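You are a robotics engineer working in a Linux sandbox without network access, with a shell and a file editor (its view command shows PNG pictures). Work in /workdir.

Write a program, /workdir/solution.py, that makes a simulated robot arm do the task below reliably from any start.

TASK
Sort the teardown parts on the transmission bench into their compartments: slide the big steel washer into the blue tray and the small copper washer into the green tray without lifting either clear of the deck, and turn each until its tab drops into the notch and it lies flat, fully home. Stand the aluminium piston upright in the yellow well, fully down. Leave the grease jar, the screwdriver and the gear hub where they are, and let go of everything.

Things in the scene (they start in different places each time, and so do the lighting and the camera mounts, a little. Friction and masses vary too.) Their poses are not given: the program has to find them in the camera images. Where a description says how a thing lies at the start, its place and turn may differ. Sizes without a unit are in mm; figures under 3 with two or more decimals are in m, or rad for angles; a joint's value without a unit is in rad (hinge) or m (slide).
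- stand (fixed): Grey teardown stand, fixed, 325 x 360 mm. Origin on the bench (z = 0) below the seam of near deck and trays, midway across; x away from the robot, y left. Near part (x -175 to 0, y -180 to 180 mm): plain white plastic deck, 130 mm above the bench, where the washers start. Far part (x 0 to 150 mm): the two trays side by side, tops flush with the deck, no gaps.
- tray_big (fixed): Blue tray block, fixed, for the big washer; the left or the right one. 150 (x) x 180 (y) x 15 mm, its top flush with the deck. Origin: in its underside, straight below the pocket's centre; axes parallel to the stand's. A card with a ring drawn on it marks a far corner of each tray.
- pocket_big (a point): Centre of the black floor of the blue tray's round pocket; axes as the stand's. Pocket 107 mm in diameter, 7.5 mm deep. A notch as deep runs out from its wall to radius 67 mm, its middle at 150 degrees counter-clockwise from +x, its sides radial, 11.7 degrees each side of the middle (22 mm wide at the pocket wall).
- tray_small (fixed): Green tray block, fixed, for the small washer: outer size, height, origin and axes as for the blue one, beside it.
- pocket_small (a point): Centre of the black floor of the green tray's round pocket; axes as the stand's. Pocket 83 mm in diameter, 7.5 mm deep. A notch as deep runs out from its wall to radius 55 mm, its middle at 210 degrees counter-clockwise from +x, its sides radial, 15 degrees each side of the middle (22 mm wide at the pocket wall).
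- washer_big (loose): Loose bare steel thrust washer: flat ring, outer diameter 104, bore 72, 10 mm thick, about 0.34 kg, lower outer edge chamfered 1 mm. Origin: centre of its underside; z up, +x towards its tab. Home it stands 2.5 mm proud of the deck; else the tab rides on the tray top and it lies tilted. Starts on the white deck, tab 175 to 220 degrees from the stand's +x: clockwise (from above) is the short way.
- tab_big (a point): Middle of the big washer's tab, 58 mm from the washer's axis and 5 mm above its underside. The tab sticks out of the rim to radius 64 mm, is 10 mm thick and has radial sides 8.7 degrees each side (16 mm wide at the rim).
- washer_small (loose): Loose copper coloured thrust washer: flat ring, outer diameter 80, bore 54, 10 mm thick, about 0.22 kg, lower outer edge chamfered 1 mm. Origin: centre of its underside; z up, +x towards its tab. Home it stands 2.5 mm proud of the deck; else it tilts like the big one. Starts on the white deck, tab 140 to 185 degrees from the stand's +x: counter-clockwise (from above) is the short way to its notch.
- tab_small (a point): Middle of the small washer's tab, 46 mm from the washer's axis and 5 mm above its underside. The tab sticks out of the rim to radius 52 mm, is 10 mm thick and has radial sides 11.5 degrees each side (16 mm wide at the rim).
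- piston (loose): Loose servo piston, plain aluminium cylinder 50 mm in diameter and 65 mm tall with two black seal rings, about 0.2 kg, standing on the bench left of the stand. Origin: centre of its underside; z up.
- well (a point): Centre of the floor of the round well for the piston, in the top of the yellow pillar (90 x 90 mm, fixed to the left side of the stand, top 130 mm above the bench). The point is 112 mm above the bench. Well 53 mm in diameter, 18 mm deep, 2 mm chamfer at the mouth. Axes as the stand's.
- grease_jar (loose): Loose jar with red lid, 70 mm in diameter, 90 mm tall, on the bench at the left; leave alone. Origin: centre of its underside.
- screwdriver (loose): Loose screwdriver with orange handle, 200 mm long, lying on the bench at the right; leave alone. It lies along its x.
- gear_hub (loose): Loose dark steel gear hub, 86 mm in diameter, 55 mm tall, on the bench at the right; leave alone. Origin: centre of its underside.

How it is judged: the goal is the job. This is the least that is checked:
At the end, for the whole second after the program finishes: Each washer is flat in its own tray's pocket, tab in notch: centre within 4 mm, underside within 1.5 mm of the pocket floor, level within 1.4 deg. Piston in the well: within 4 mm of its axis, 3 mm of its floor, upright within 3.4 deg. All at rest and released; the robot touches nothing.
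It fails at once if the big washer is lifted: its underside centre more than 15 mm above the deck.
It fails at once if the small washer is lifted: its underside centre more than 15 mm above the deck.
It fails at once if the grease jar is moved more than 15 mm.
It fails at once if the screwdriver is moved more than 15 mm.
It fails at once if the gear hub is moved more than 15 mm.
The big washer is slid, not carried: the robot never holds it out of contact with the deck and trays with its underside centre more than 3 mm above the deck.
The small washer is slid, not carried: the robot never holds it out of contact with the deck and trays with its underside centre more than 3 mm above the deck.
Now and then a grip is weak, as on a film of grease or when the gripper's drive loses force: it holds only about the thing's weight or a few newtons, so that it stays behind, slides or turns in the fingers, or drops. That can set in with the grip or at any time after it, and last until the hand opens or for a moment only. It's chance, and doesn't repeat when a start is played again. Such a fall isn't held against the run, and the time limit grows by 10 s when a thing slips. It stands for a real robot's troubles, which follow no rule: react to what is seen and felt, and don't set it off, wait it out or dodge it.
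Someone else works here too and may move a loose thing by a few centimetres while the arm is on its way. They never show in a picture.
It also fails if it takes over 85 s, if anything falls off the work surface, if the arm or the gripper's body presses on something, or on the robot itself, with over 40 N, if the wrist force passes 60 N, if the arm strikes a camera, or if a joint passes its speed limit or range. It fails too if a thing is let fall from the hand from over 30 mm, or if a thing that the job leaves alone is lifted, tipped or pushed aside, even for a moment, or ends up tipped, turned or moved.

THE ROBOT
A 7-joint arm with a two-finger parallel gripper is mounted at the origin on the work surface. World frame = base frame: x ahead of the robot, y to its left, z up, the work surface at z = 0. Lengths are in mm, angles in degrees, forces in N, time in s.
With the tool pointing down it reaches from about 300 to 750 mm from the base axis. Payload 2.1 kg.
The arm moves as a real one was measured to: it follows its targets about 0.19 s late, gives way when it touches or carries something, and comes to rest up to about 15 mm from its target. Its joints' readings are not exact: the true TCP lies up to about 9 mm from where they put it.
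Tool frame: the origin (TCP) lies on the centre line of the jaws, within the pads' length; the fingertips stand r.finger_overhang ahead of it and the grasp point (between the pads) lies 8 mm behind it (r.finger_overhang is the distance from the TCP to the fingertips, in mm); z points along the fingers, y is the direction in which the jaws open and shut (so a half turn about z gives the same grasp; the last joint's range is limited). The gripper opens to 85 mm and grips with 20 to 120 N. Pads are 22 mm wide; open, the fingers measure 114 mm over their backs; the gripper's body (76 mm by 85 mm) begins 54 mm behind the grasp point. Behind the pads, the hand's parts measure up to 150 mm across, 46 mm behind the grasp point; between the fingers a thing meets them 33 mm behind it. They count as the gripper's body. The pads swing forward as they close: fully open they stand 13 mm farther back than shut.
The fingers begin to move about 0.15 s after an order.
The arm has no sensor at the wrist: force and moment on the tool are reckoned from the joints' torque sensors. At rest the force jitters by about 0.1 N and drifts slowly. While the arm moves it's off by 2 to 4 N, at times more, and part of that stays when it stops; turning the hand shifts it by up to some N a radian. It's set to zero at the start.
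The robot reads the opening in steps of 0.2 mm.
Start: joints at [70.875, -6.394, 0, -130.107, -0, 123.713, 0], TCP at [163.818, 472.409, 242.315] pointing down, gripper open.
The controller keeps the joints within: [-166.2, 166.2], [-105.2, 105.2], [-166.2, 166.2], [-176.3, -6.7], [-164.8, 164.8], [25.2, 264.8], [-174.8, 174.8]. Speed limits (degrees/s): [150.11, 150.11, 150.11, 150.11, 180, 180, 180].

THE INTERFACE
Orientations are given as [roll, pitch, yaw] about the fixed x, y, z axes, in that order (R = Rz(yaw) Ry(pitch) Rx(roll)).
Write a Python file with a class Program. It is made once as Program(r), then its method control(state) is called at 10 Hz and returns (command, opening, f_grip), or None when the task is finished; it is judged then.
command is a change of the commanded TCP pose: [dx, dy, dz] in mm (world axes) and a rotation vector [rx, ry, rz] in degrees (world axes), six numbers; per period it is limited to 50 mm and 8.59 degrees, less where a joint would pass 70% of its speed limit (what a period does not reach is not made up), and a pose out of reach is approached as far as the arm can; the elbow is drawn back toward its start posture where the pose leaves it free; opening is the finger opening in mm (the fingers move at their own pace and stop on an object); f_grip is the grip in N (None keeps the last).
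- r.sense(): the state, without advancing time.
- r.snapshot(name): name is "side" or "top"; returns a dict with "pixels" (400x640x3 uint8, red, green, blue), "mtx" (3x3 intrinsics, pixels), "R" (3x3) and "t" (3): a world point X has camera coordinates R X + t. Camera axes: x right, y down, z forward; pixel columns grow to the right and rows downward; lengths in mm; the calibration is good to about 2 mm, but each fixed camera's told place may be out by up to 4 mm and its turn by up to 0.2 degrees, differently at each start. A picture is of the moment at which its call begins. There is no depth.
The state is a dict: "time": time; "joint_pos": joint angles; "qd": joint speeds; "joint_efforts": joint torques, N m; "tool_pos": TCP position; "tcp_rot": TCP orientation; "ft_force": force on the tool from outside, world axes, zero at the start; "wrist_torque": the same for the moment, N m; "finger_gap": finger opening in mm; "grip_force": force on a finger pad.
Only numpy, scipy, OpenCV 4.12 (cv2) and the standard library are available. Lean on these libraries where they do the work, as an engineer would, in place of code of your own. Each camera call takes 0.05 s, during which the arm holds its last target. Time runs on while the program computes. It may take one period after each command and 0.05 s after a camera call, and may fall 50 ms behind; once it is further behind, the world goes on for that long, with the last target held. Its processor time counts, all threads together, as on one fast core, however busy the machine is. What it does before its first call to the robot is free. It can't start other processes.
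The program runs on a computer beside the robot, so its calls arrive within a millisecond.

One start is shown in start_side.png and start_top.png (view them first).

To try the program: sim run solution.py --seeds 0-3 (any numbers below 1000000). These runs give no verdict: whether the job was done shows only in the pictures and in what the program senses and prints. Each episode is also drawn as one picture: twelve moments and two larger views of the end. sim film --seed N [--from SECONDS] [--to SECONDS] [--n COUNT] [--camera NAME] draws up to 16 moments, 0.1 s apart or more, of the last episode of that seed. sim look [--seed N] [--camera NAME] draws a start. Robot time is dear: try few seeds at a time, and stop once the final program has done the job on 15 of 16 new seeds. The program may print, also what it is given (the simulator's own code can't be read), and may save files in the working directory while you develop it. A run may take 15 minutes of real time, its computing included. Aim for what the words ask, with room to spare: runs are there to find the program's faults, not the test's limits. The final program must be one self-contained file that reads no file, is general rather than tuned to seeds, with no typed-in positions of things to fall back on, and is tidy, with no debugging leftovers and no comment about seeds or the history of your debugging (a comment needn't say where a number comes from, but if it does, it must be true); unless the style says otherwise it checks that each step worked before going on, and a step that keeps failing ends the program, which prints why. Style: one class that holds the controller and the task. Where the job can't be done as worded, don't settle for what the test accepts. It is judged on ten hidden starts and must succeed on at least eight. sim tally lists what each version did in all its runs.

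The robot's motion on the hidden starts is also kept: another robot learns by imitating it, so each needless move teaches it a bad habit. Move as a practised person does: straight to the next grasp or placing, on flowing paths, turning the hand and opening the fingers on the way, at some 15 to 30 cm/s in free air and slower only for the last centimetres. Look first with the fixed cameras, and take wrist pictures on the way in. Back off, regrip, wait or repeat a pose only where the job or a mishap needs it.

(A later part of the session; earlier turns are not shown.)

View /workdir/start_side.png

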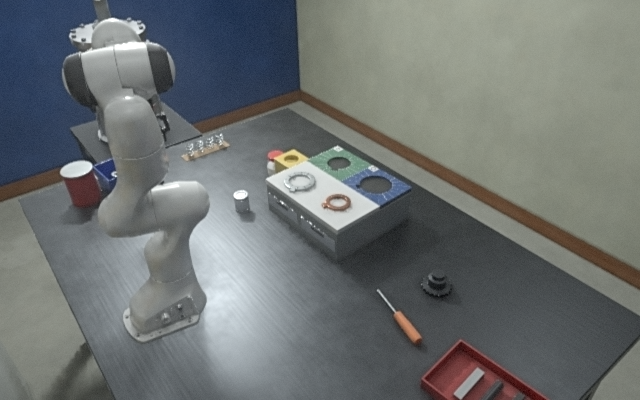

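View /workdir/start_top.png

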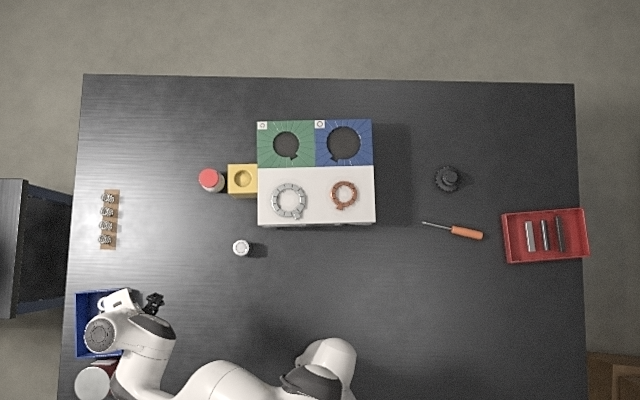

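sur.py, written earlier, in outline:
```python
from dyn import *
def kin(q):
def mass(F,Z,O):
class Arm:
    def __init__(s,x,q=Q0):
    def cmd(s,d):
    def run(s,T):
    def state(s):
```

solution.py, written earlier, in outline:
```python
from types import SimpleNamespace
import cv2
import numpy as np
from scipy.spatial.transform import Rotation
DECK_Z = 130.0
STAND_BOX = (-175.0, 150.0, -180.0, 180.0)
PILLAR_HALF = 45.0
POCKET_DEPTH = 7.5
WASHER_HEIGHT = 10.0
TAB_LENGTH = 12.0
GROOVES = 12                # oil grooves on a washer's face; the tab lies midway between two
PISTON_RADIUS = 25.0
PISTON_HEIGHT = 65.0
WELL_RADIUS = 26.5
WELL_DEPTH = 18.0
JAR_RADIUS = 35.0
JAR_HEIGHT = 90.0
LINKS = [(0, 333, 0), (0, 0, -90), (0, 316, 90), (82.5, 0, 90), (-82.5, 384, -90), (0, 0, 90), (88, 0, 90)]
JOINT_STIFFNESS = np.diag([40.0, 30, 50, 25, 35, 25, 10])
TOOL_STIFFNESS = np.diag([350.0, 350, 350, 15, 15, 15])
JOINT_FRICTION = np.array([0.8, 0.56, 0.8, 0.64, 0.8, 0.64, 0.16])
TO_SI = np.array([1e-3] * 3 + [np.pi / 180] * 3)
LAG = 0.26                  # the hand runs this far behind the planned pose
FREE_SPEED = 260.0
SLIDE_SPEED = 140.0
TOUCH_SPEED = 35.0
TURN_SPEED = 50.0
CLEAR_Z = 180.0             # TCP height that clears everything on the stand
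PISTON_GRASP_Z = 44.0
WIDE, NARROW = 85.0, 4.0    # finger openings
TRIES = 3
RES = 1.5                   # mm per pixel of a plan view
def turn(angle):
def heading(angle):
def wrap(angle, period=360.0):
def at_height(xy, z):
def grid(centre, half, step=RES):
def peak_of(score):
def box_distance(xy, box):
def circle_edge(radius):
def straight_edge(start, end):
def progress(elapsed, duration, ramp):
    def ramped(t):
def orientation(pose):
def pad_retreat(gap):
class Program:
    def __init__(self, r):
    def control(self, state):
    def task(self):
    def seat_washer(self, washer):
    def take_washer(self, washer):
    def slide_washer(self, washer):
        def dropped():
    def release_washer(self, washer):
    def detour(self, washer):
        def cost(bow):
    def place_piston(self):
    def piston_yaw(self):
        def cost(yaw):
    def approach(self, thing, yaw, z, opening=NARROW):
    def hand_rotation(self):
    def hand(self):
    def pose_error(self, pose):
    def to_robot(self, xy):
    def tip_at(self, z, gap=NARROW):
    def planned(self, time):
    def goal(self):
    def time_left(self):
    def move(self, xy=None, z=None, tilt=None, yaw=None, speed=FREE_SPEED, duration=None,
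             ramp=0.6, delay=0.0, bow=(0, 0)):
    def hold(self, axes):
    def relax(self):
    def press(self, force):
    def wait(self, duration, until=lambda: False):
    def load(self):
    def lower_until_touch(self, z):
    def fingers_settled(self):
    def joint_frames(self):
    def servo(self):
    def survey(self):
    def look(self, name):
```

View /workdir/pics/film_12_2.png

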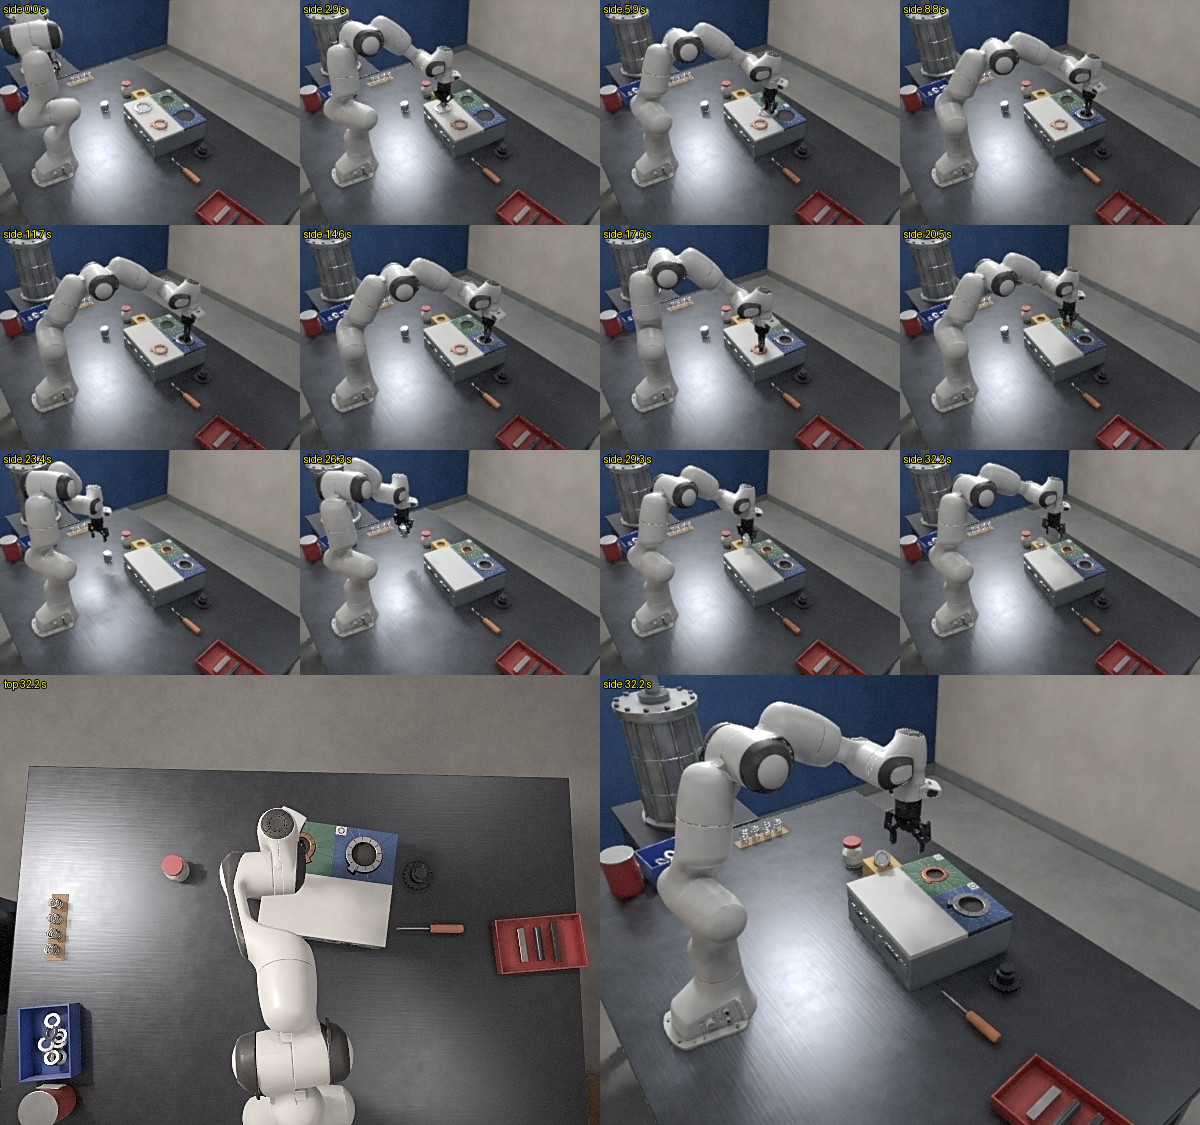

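```bash
cd /workdir; cp solution.py sol_v1.py; cat > sur2.py <<'E'
from sur import *
import io,contextlib
from multiprocessing import Pool
class Arm2(Arm):
    # x: fc(7), Kx/100, null, armature, damping scale, delay, gravity, mass scale, filter tau, Kq scale, Krot
    def __init__(s,x,q=Q0):
        super().__init__(x,q);s.hist=[(-1,Q0.copy()),(0,Q0.copy())];s.qf=Q0.copy();s.f=np.zeros(7);s.n=0;s.F=np.zeros(3)
    def cmd(s,d):
        super().cmd(d);s.hist=s.hist[-8:]+[(s.t+1e-6,s.qo.copy()),(s.t+s.x[17],s.qt.copy())]
    def run(s,T):
        x=s.x;dt=.01;TT=np.array([h[0] for h in s.hist]);H=np.array([h[1] for h in s.hist]);n=int(round(T/dt))
        ts=s.t+dt*np.arange(1,n+1)-x[11];QT=np.array([np.interp(ts,TT,H[:,j]) for j in range(7)]).T
        for i in range(n):
            if i%10==0:
                F,p,J,Z,O=kin(s.q);M=mass(F,Z,O)*x[13]+np.eye(7)*x[9]
                K=np.diag([40,30,50,25,35,25,10.])*x[15]+J.T@np.diag([x[7]*100]*3+[x[16]]*3)@J
                D=(np.diag([4,6,5,5,3,2,1.])+J.T@np.diag([37]*3+[2]*3)@J)*x[10];A=M+dt*D;Ai=np.linalg.inv(A)
            s.qf+=(QT[i]-s.qf)*dt/(dt+x[14])
            b=M@s.qd+dt*(K@(s.qf-s.q)+J[2]*x[12]+J[:3].T@s.F);f=s.f;v=Ai@(b+f)
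            for it in range(2):
                for j in range(7):
                    m=min(max(f[j]-v[j]/Ai[j,j],-dt*x[j]),dt*x[j]);v=v+Ai[:,j]*(m-f[j]);f[j]=m
            s.qd=v;s.q=s.q+dt*v;s.t+=dt
def replay(fn,mod):
    L,P=pickle.load(open(fn,'rb'));P=list(P)
    class R:
        finger_overhang=11.
        def sense(s):return s.st
        def snapshot(s,n):
            _,st,p=P.pop(0);s.st=dict(st,time=st['time']+.05);return p
    r=R();r.st=L[0];p=mod.Program(r);C=[]
    with contextlib.redirect_stdout(io.StringIO()):
      for l in L[:-1]:
        r.st=l;C.append(p.control(l)[0])
    print('replay err',np.abs(p.sent[0]-L[-2]['sent']).max())
    return L,C
if __name__=='__main__':
  import sol_v1
  S=[]
  L,C=replay('runs/5548_602.pkl',sol_v1);S.append((L,C,lambda t:t<3.6 or 7.5<t<16))
  L,C=replay('runs/5978_-771.pkl',sol_v1);S.append((L,C,lambda t:t<2.5 or 21.2<t<24.2))
  L,P=pickle.load(open('exp1.pkl','rb'))
  cR=[Rot.from_euler('xyz',L[0]['tcp_rot'],degrees=True)]+[Rot.from_rotvec(m['bR'],degrees=True)*Rot.from_euler('xyz',[180,0,m['ref'][3]],degrees=True) for m in L];cp=[L[0]['tool_pos']]+[l['cp'] for l in L]
  S.append((L,[np.r_[cp[i+1]-cp[i],(cR[i+1]*cR[i].inv()).as_rotvec(degrees=True)] for i in range(len(L))],lambda t:t<7.15 or t>17.05))
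  def res(x):
    o=[]
    for L,C,free in S:
      a=Arm2(x,np.radians(L[0]['joint_pos']))
      for i in range(len(L)-1):
        l=L[i];dt=L[i+1]['time']-l['time']
        if not free(l['time']):
            a.t=L[i+1]['time']-.1;a.cmd(C[i]);a.t+=.1;a.q=np.radians(L[i+1]['joint_pos']);a.qd=np.radians(L[i+1]['qd']);a.qf=a.qo.copy();a.qo=a.qt.copy();continue
        if dt>.11:a.run(dt-.1)
        a.cmd(C[i]);a.run(.1);a.t=L[i+1]['time'];st=a.state()
        o.append(np.r_[st['tool_pos']-L[i+1]['tool_pos'],(st['joint_pos']-L[i+1]['joint_pos'])*2])
    return np.ravel(o)
  x0=np.array([.8,.7,.8,.8,.8,.8,.2,4,.08,.2,1,.03,-2,1,.02,1,15,.09])
  with Pool(4) as pool:
    def jacf(x):
        h=abs(x0)*.02;r=pool.map(res,[x]+[x+h*e for e in np.eye(len(x))]);return np.array([(a-r[0])/b for a,b in zip(r[1:],h)]).T
    r=least_squares(res,x0,jacf,bounds=([.05]*7+[2,0,.03,.4,0,-5,.5,0,.5,5,.005],[2.5]*7+[9,.4,.8,2.5,.15,5,2,.2,2,30,.099]),x_scale=abs(x0),max_nfev=22)
  print(r.x.round(3).tolist(),r.fun.reshape(-1,10).std(0),r.fun.reshape(-1,10).mean(0));np.save('sur2.npy',r.x)
E
time OMP_NUM_THREADS=1 python3 sur2.py
```

```text
replay err 0.0
replay err 0.0
[0.894, 1.517, 1.343, 1.384, 1.851, 1.32, 0.415, 6.451, 0.08, 0.03, 1.535, 0.056, -4.043, 1.406, 0.037, 1.662, 30.0, 0.099] [1.73 1.9  1.76 0.85 0.59 1.02 0.51 1.08 0.69 0.67] [-1.2  -0.53  0.16 -0.07 -0.38  0.05 -0.39 -0.14 -0.09 -0.07]

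real	1m38.456s
user	4m57.361s
sys	0m0.236s
```

```bash
cd /workdir; cat > tune2.py <<'E'
from sur2 import *
import solution as S
from scipy.optimize import minimize
x0=np.load('sur2.npy')
def plan():
    st=[];g=np.array([163.8,472.4,242.3,0,0,70.9]);b=g.copy();t=.2
    for goal,v,ramp,w in(([478,-42,175,7],260,.7,-.5),([478,-42,160,7],260,.4,-.1),([478,-42,140,7],30,.25,.7),([640,-9,140,-12],140,.8,1),([640,-9,180,-12],200,.4,-.3),([400,330,180,40],260,.7,-.4),([400,330,45,40],200,.7,.7),([400,330,200,40],260,.6,-.4),([520,230,200,40],260,.7,-.3),([520,230,158,40],40,.4,.8)):
        d=np.r_[goal[:3],0,0,goal[3]]-g;g=g+d;c=np.linalg.norm(d[:3])/v;T=c+ramp if c>ramp else 2*np.sqrt(c*ramp);st.append((t,T,min(ramp,T/2),d));t+=T+w
    return (lambda u:b+sum(S.progress(u-a,T,r)*d for a,T,r,d in st)),t
def trial(x,g,verbose=False):
    fs,eps,kp,kd,ki,lead,ka,we,tf=g
    P,END=plan();a=Arm2(x);st=a.state();cp=np.array([163.8,472.4,242.3]);cR=Rot.from_euler('xyz',st['tcp_rot'],degrees=True);I=np.zeros(6);eo=np.zeros(6);E=[];X=[];V=[];k=0
    while a.t<END:
        st=a.state();t0=a.t;k+=1
        if k%4==0 and (1<t0<3 or 9<t0<11):a.run(.05)
        R=Rot.from_euler('xyz',st['tcp_rot'],degrees=True)
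        d=lambda r:np.r_[r[:3]-st['tool_pos'],(S.orientation(r)*R.inv()).as_rotvec(degrees=True)]
        e=d(P(t0));tg=P(a.t+lead);acc=(P(a.t+lead+.1)-2*tg+P(a.t+lead-.1))/.01;vel=(P(a.t+tf+.05)-P(a.t+tf-.05))/.1
        J=jac(st['joint_pos'],st['tool_pos']/1e3);want=np.linalg.pinv(J)@((vel+we*e)*S.TO_SI)
        K=np.diag([40,30,50,25,35,25,10.])*1.6+J.T@np.diag([650]*3+[30]*3)@J
        I+=ki*e
        off=J@np.linalg.solve(K,fs*np.array([.9,1.4,1.3,1.4,1.7,1.3,.4])*np.tanh(want/eps))/S.TO_SI+kp*e+I+kd*(e-eo);eo=e;off[:3]+=ka*acc[:3]
        p=tg[:3]+off[:3];Rn=Rot.from_rotvec(off[3:],degrees=True)*S.orientation(tg)
        a.cmd(np.r_[p-cp,(Rn*cR.inv()).as_rotvec(degrees=True)]);cp,cR=p,Rn;a.run(.1)
        E.append(e);V.append(np.linalg.norm((P(t0+.05)-P(t0-.05))[:3])*10)
    E=np.array(E);slow=np.array(V)<45
    if verbose:
        for k in range(len(E)):print(k,E[k],round(V[k]))
    return np.array([np.sqrt((E[:,:3]**2).sum(1).mean()),np.sqrt((E[slow,:3]**2).sum(1).mean()),np.linalg.norm(E[slow,:3],axis=1).max(),np.sqrt((E[slow,3:]**2).sum(1).mean()),np.sqrt((np.diff(E[:,:3],1,axis=0)**2).sum(1).mean())])
def both(g):
    x1=x0.copy();x1[:7]*=.7;x1[10]*=.85;x1[11]+=.015;x2=x0.copy();x2[:7]*=1.25
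    return np.array([trial(x,g) for x in(x0,x1,x2)])
def cost(g):return (both(g)@[.4,1,.2,1,1]).mean()
if __name__=='__main__':
    m=np.array([.8,.02,.1,.1,.1,.25,.01,2,.2]);sd=np.array([.15,.008,.15,.2,.05,.02,.006,1.5,.06]);rng=np.random.default_rng(0)
    with Pool(4) as pool:
      for it in range(9):
        G=m+sd*rng.standard_normal((40,9));G[:,1]=np.maximum(G[:,1],.005);G[:,7]=abs(G[:,7]);c=np.array(pool.map(cost,G));b=G[c.argsort()[:10]];m=b.mean(0);sd=.5*sd+.55*b.std(0);print(c.min().round(2),m.round(3).tolist(),flush=True)
    print(both(m));trial(x0,m,True)
E
time OMP_NUM_THREADS=1 python3 tune2.py
```

```text
7.83 [0.793, 0.021, 0.123, 0.118, 0.06, 0.267, 0.009, 2.582, 0.189]
6.48 [0.793, 0.021, 0.154, 0.067, 0.056, 0.279, 0.005, 2.547, 0.189]
6.31 [0.763, 0.019, 0.147, 0.029, 0.045, 0.288, 0.003, 2.356, 0.213]
5.99 [0.743, 0.022, 0.259, 0.082, 0.052, 0.295, 0.004, 3.691, 0.22]
6.01 [0.758, 0.022, 0.217, 0.026, 0.058, 0.297, 0.004, 3.89, 0.214]
5.91 [0.755, 0.023, 0.242, 0.006, 0.056, 0.295, 0.003, 4.243, 0.212]
5.88 [0.74, 0.021, 0.247, -0.138, 0.059, 0.297, 0.003, 3.681, 0.218]
5.81 [0.759, 0.019, 0.278, -0.124, 0.064, 0.296, 0.003, 3.27, 0.204]
5.8 [0.767, 0.019, 0.285, -0.19, 0.062, 0.298, 0.003, 3.457, 0.21]
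[[3.24 1.89 3.14 0.25 1.43]
 [2.92 1.85 4.55 0.22 1.5 ]
 [3.63 2.19 3.55 0.31 1.52]]
0 [-0.02 -0.01 -0.02  0.    0.    0.02] 0
1 [ 0.05  0.2   0.42  0.05 -0.02  0.03] 0
2 [ 0.15  0.63  1.02  0.12 -0.04  0.03] 1
3 [ 0.31  1.47  2.18  0.26 -0.09  0.04] 14
4 [-0.09  2.11  4.07  0.53 -0.19  0.06] 50
5 [-1.27  1.95  5.58  0.73 -0.31  0.19] 101
6 [-2.61  1.13  6.19  0.82 -0.45  0.36] 159
7 [-4.03  0.17  5.79  0.87 -0.46  0.42] 210
8 [-4.88 -0.68  4.7   0.88 -0.39  0.38] 246
9 [-5.02 -0.95  3.4   0.82 -0.34  0.27] 259
10 [-4.87 -0.19  2.33  0.7  -0.32  0.22] 260
11 [-4.48  1.03  1.67  0.55 -0.31  0.21] 260
12 [-2.24  0.77  1.02  0.21 -0.37  0.14] 260
13 [-0.45 -0.69  0.55  0.22 -0.22 -0.15] 260
14 [-1.09  0.94  0.92  0.27 -0.12  0.1 ] 260
15 [-1.94  3.01  1.27  0.18 -0.12  0.61] 260
16 [-0.82  2.86  0.97 -0.23 -0.28  0.38] 260
17 [ 0.64  0.94  0.25 -0.29 -0.17  0.07] 260
18 [ 1.    1.85 -0.62 -0.4   0.02  0.13] 260
19 [ 1.58  3.23 -1.79 -0.72  0.21  0.26] 260
20 [ 4.65  2.27 -1.38 -1.08  0.32  0.12] 260
21 [ 6.08 -0.95 -1.8  -1.03  0.44 -0.05] 260
22 [ 5.04 -0.45 -1.89 -0.81  0.56  0.07] 260
23 [ 3.74  2.21 -1.71 -0.37  0.65  0.09] 260
24 [ 4.97  2.01 -1.6   0.08  0.46 -0.28] 253
25 [ 6.67 -2.57 -1.14 -0.2   0.31 -0.46] 224
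26 [ 6.23 -3.46  0.45 -0.5   0.25 -0.29] 186
27 [ 5.24 -2.02 -2.51 -0.59  0.16 -0.13] 157
28 [ 3.43  1.08 -0.57 -0.29 -0.13 -0.  ] 46
29 [ 1.91  1.91  1.27 -0.03 -0.25  0.03] 30
30 [ 0.71  0.95  1.78  0.18 -0.24 -0.06] 30
31 [-0.1  -1.1   1.65  0.28 -0.25 -0.22] 30
32 [-0.63 -2.49  1.13  0.3  -0.26 -0.25] 30
33 [-0.59 -2.41  0.61  0.23 -0.25 -0.22] 30
34 [-0.11 -1.04 -0.05  0.13 -0.24 -0.14] 27
35 [ 0.54  0.56 -0.67  0.08 -0.22 -0.06] 11
36 [ 0.9   1.27 -0.76  0.09 -0.23  0.01] 1
37 [ 0.81  0.76 -0.79  0.09 -0.22 -0.05] 0
38 [ 0.59 -0.34 -0.85  0.1  -0.19 -0.19] 0
39 [ 0.41 -1.18 -0.89  0.11 -0.17 -0.29] 0
40 [ 0.37 -1.25 -0.91  0.11 -0.16 -0.3 ] 0
41 [ 0.42 -0.65 -0.92  0.12 -0.16 -0.23] 0
42 [ 0.48  0.11 -0.94  0.12 -0.16 -0.14] 0
43 [ 0.44  0.49 -0.94  0.13 -0.15 -0.1 ] 0
44 [ 0.36  0.18 -0.66  0.1  -0.11 -0.09] 5
45 [ 0.68 -0.58 -0.21  0.01 -0.12 -0.1 ] 20
46 [ 0.37 -1.2  -0.31 -0.03 -0.01 -0.02] 43
47 [-0.05 -1.65 -0.66 -0.02  0.19  0.05] 69
48 [-0.26 -1.83 -0.96  0.03  0.47  0.09] 96
49 [ 0.15 -1.74 -1.05  0.07  0.65  0.09] 119
50 [ 1.01 -1.52 -1.11  0.1   0.67  0.06] 134
51 [ 1.69 -1.3  -1.13  0.13  0.61  0.  ] 140
52 [ 1.8  -1.19 -0.99  0.14  0.51 -0.03] 140
53 [ 1.54 -1.15 -0.71  0.16  0.43 -0.03] 140
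54 [ 1.23 -1.12 -0.36  0.18  0.37 -0.02] 140
55 [ 1.17 -0.99 -0.    0.19  0.33 -0.02] 139
56 [ 1.53 -0.74  0.36  0.21  0.28 -0.07] 132
57 [ 1.92 -0.42  0.79  0.23  0.21 -0.15] 116
58 [ 2.06 -0.11  1.32  0.25  0.14 -0.22] 93
59 [ 1.78  0.16  1.92  0.25  0.06 -0.26] 66
60 [ 1.11  0.39  2.48  0.24 -0.01 -0.28] 39
61 [ 0.19  0.5   2.85  0.21 -0.06 -0.26] 18
62 [-0.63  0.52  2.8   0.14 -0.05 -0.26] 4
63 [-0.84  0.57  2.6   0.07 -0.01 -0.25] 0
64 [-0.81  0.6   2.68  0.01 -0.02 -0.22] 0
65 [-0.8   0.48  2.74 -0.04 -0.02 -0.15] 0
66 [-0.78  0.2   2.79 -0.08 -0.03 -0.09] 0
67 [-0.77 -0.08  2.85 -0.13 -0.03 -0.06] 0
68 [-0.75 -0.23  2.91 -0.18 -0.04 -0.04] 0
69 [-0.73 -0.2   2.97 -0.24 -0.04 -0.03] 0
70 [-0.73 -0.1   2.98 -0.29 -0.04 -0.  ] 0
71 [-0.76 -0.05  2.86 -0.34 -0.03  0.04] 0
72 [-0.85  0.02  2.54 -0.32 -0.    0.06] 0
73 [-0.77 -0.03  1.43 -0.25  0.01  0.05] 4
74 [-0.33 -0.28 -0.22 -0.16 -0.14  0.02] 52
75 [-0.78 -0.71  0.67 -0.1  -0.28 -0.02] 120
76 [-1.08 -1.56  3.69 -0.13 -0.29 -0.12] 133
77 [-0.76 -2.72  4.93 -0.25 -0.18 -0.2 ] 82
78 [-1.87 -3.6   2.54 -0.32  0.13 -0.16] 75
79 [-1.63 -3.89  0.61 -0.41 -0.04 -0.16] 130
80 [-1.39 -3.14  0.48 -0.48 -0.5  -0.12] 186
81 [-2.25 -2.3   0.98 -0.46 -0.81 -0.05] 231
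82 [-3.36 -2.15  1.7  -0.35 -0.92  0.03] 256
83 [-3.75 -3.    2.11 -0.21 -0.89  0.04] 260
84 [-3.14 -4.33  1.96 -0.1  -0.78 -0.01] 260
85 [-2.   -5.16  1.35 -0.04 -0.67 -0.08] 260
86 [-0.82 -5.17  0.58 -0.04 -0.57 -0.11] 260
87 [ 0.1  -4.5  -0.07 -0.05 -0.49 -0.11] 260
88 [ 0.66 -3.56 -0.44 -0.03 -0.42 -0.1 ] 260
89 [ 1.   -2.83 -0.53  0.01 -0.34 -0.1 ] 260
90 [ 1.27 -2.47 -0.46  0.06 -0.27 -0.1 ] 260
91 [ 1.49 -2.27 -0.38  0.09 -0.19 -0.12] 260
92 [ 0.64  0.05 -0.5   0.11 -0.06  0.31] 245
93 [-1.11  3.35 -0.71  0.11 -0.    0.59] 209
94 [-0.82  3.61 -0.61  0.12 -0.01  0.5 ] 157
95 [ 0.43  2.56 -0.66  0.07  0.05  0.41] 100
96 [ 1.77  1.43 -1.6  -0.06  0.18  0.29] 65
97 [ 1.48  1.39 -2.69 -0.11  0.37  0.08] 102
98 [ 1.04  1.89 -2.42 -0.16  0.49 -0.04] 145
99 [ 0.46  2.86 -1.73 -0.16  0.49  0.  ] 178
100 [ 0.27  3.83 -2.06 -0.09  0.23  0.1 ] 195
101 [-0.16  3.65 -4.05 -0.06  0.18  0.14] 182
102 [-0.04  3.16 -3.71 -0.03  0.12  0.14] 152
103 [ 0.68  2.74 -1.88 -0.03 -0.    0.11] 111
104 [ 1.75  2.62  0.7  -0.03 -0.18  0.05] 47
105 [ 1.69  2.36  1.19 -0.01 -0.26  0.06] 16
106 [ 1.18  1.96  0.89  0.01 -0.23  0.04] 1
107 [ 0.53  1.44  0.43  0.01 -0.13  0.01] 0
108 [ 0.26  1.22  0.27  0.03 -0.07 -0.02] 0
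109 [ 0.29  1.22  0.33  0.07 -0.05 -0.05] 0
110 [ 0.31  1.23  0.36  0.1  -0.03 -0.07] 0
111 [ 0.31  1.26  0.39  0.12 -0.02 -0.08] 0
112 [ 0.28  1.32  0.43  0.14 -0.   -0.09] 0
113 [ 0.29  1.35  0.47  0.16  0.01 -0.1 ] 0
114 [ 0.06  1.11  0.13  0.13  0.07 -0.11] 12
115 [-0.47  0.71 -0.29  0.01  0.11  0.05] 53
116 [-0.7   1.06 -0.04 -0.    0.02  0.12] 115
117 [-0.91  1.75  0.84  0.05 -0.03  0.16] 181
118 [-1.17  2.08  1.77  0.17 -0.03  0.16] 233
119 [-1.76  1.44  2.04  0.31  0.02  0.14] 257
120 [-2.36  0.18  1.53  0.37  0.13  0.11] 247
121 [-2.43 -0.56  0.72  0.34  0.28  0.07] 205
122 [-2.56  0.09 -0.12  0.27  0.46  0.02] 143
123 [-2.96  1.82 -0.93  0.19  0.6  -0.03] 89
124 [-3.29  3.2  -1.32  0.15  0.63 -0.07] 99
125 [-2.33  3.76 -2.04  0.13  0.65 -0.13] 153
126 [-0.84  3.51 -2.38  0.12  0.64 -0.15] 203
127 [ 0.35  3.03 -2.11  0.12  0.6  -0.11] 234
128 [ 1.25  2.58 -1.59  0.09  0.5  -0.  ] 238
129 [ 1.81  2.31 -0.95  0.01  0.36  0.13] 216
130 [ 1.98  2.11 -0.22 -0.06  0.23  0.23] 171
131 [ 1.73  1.78  0.6  -0.05  0.14  0.26] 115
132 [1.05 1.07 1.55 0.   0.14 0.2 ] 61
133 [ 0.67 -0.08  2.13  0.05  0.1   0.09] 26
134 [ 1.18 -0.65  1.81  0.13 -0.07  0.05] 32
135 [ 0.92 -0.71  0.38  0.17 -0.13  0.05] 39
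136 [ 0.32 -0.94 -0.82  0.18 -0.13  0.04] 40
137 [-0.12 -1.1  -1.09  0.18 -0.11  0.02] 40
138 [-0.2  -1.1  -0.65  0.19 -0.08  0.01] 40
139 [-0.08 -1.01 -0.01  0.19 -0.07 -0.  ] 40
140 [ 0.09 -0.9   0.44  0.21 -0.07 -0.01] 40
141 [ 0.2  -0.82  0.51  0.22 -0.07 -0.01] 40
142 [ 0.25 -0.76  0.1   0.23 -0.06 -0.02] 39
143 [ 0.23 -0.69 -0.51  0.24 -0.07 -0.02] 30
144 [ 0.17 -0.54 -0.87  0.25 -0.08 -0.02] 15
145 [ 0.2  -0.31 -1.14  0.26 -0.1  -0.01] 3
146 [ 0.12 -0.14 -1.2   0.26 -0.1  -0.  ] 0
147 [ 0.01 -0.07 -1.23  0.25 -0.08  0.01] 0
148 [-0.1  -0.08 -1.25  0.24 -0.06  0.01] 0
149 [-0.1  -0.13 -1.2   0.23 -0.05  0.  ] 0
150 [-0.03 -0.19 -1.12  0.22 -0.05 -0.  ] 0
151 [ 0.03 -0.2  -1.07  0.22 -0.06 -0.  ] 0
152 [ 0.04 -0.18 -1.05  0.21 -0.06  0.  ] 0
153 [ 0.02 -0.15 -1.05  0.21 -0.07  0.01] 0

real	2m1.792s
user	6m58.307s
sys	0m0.140s
```

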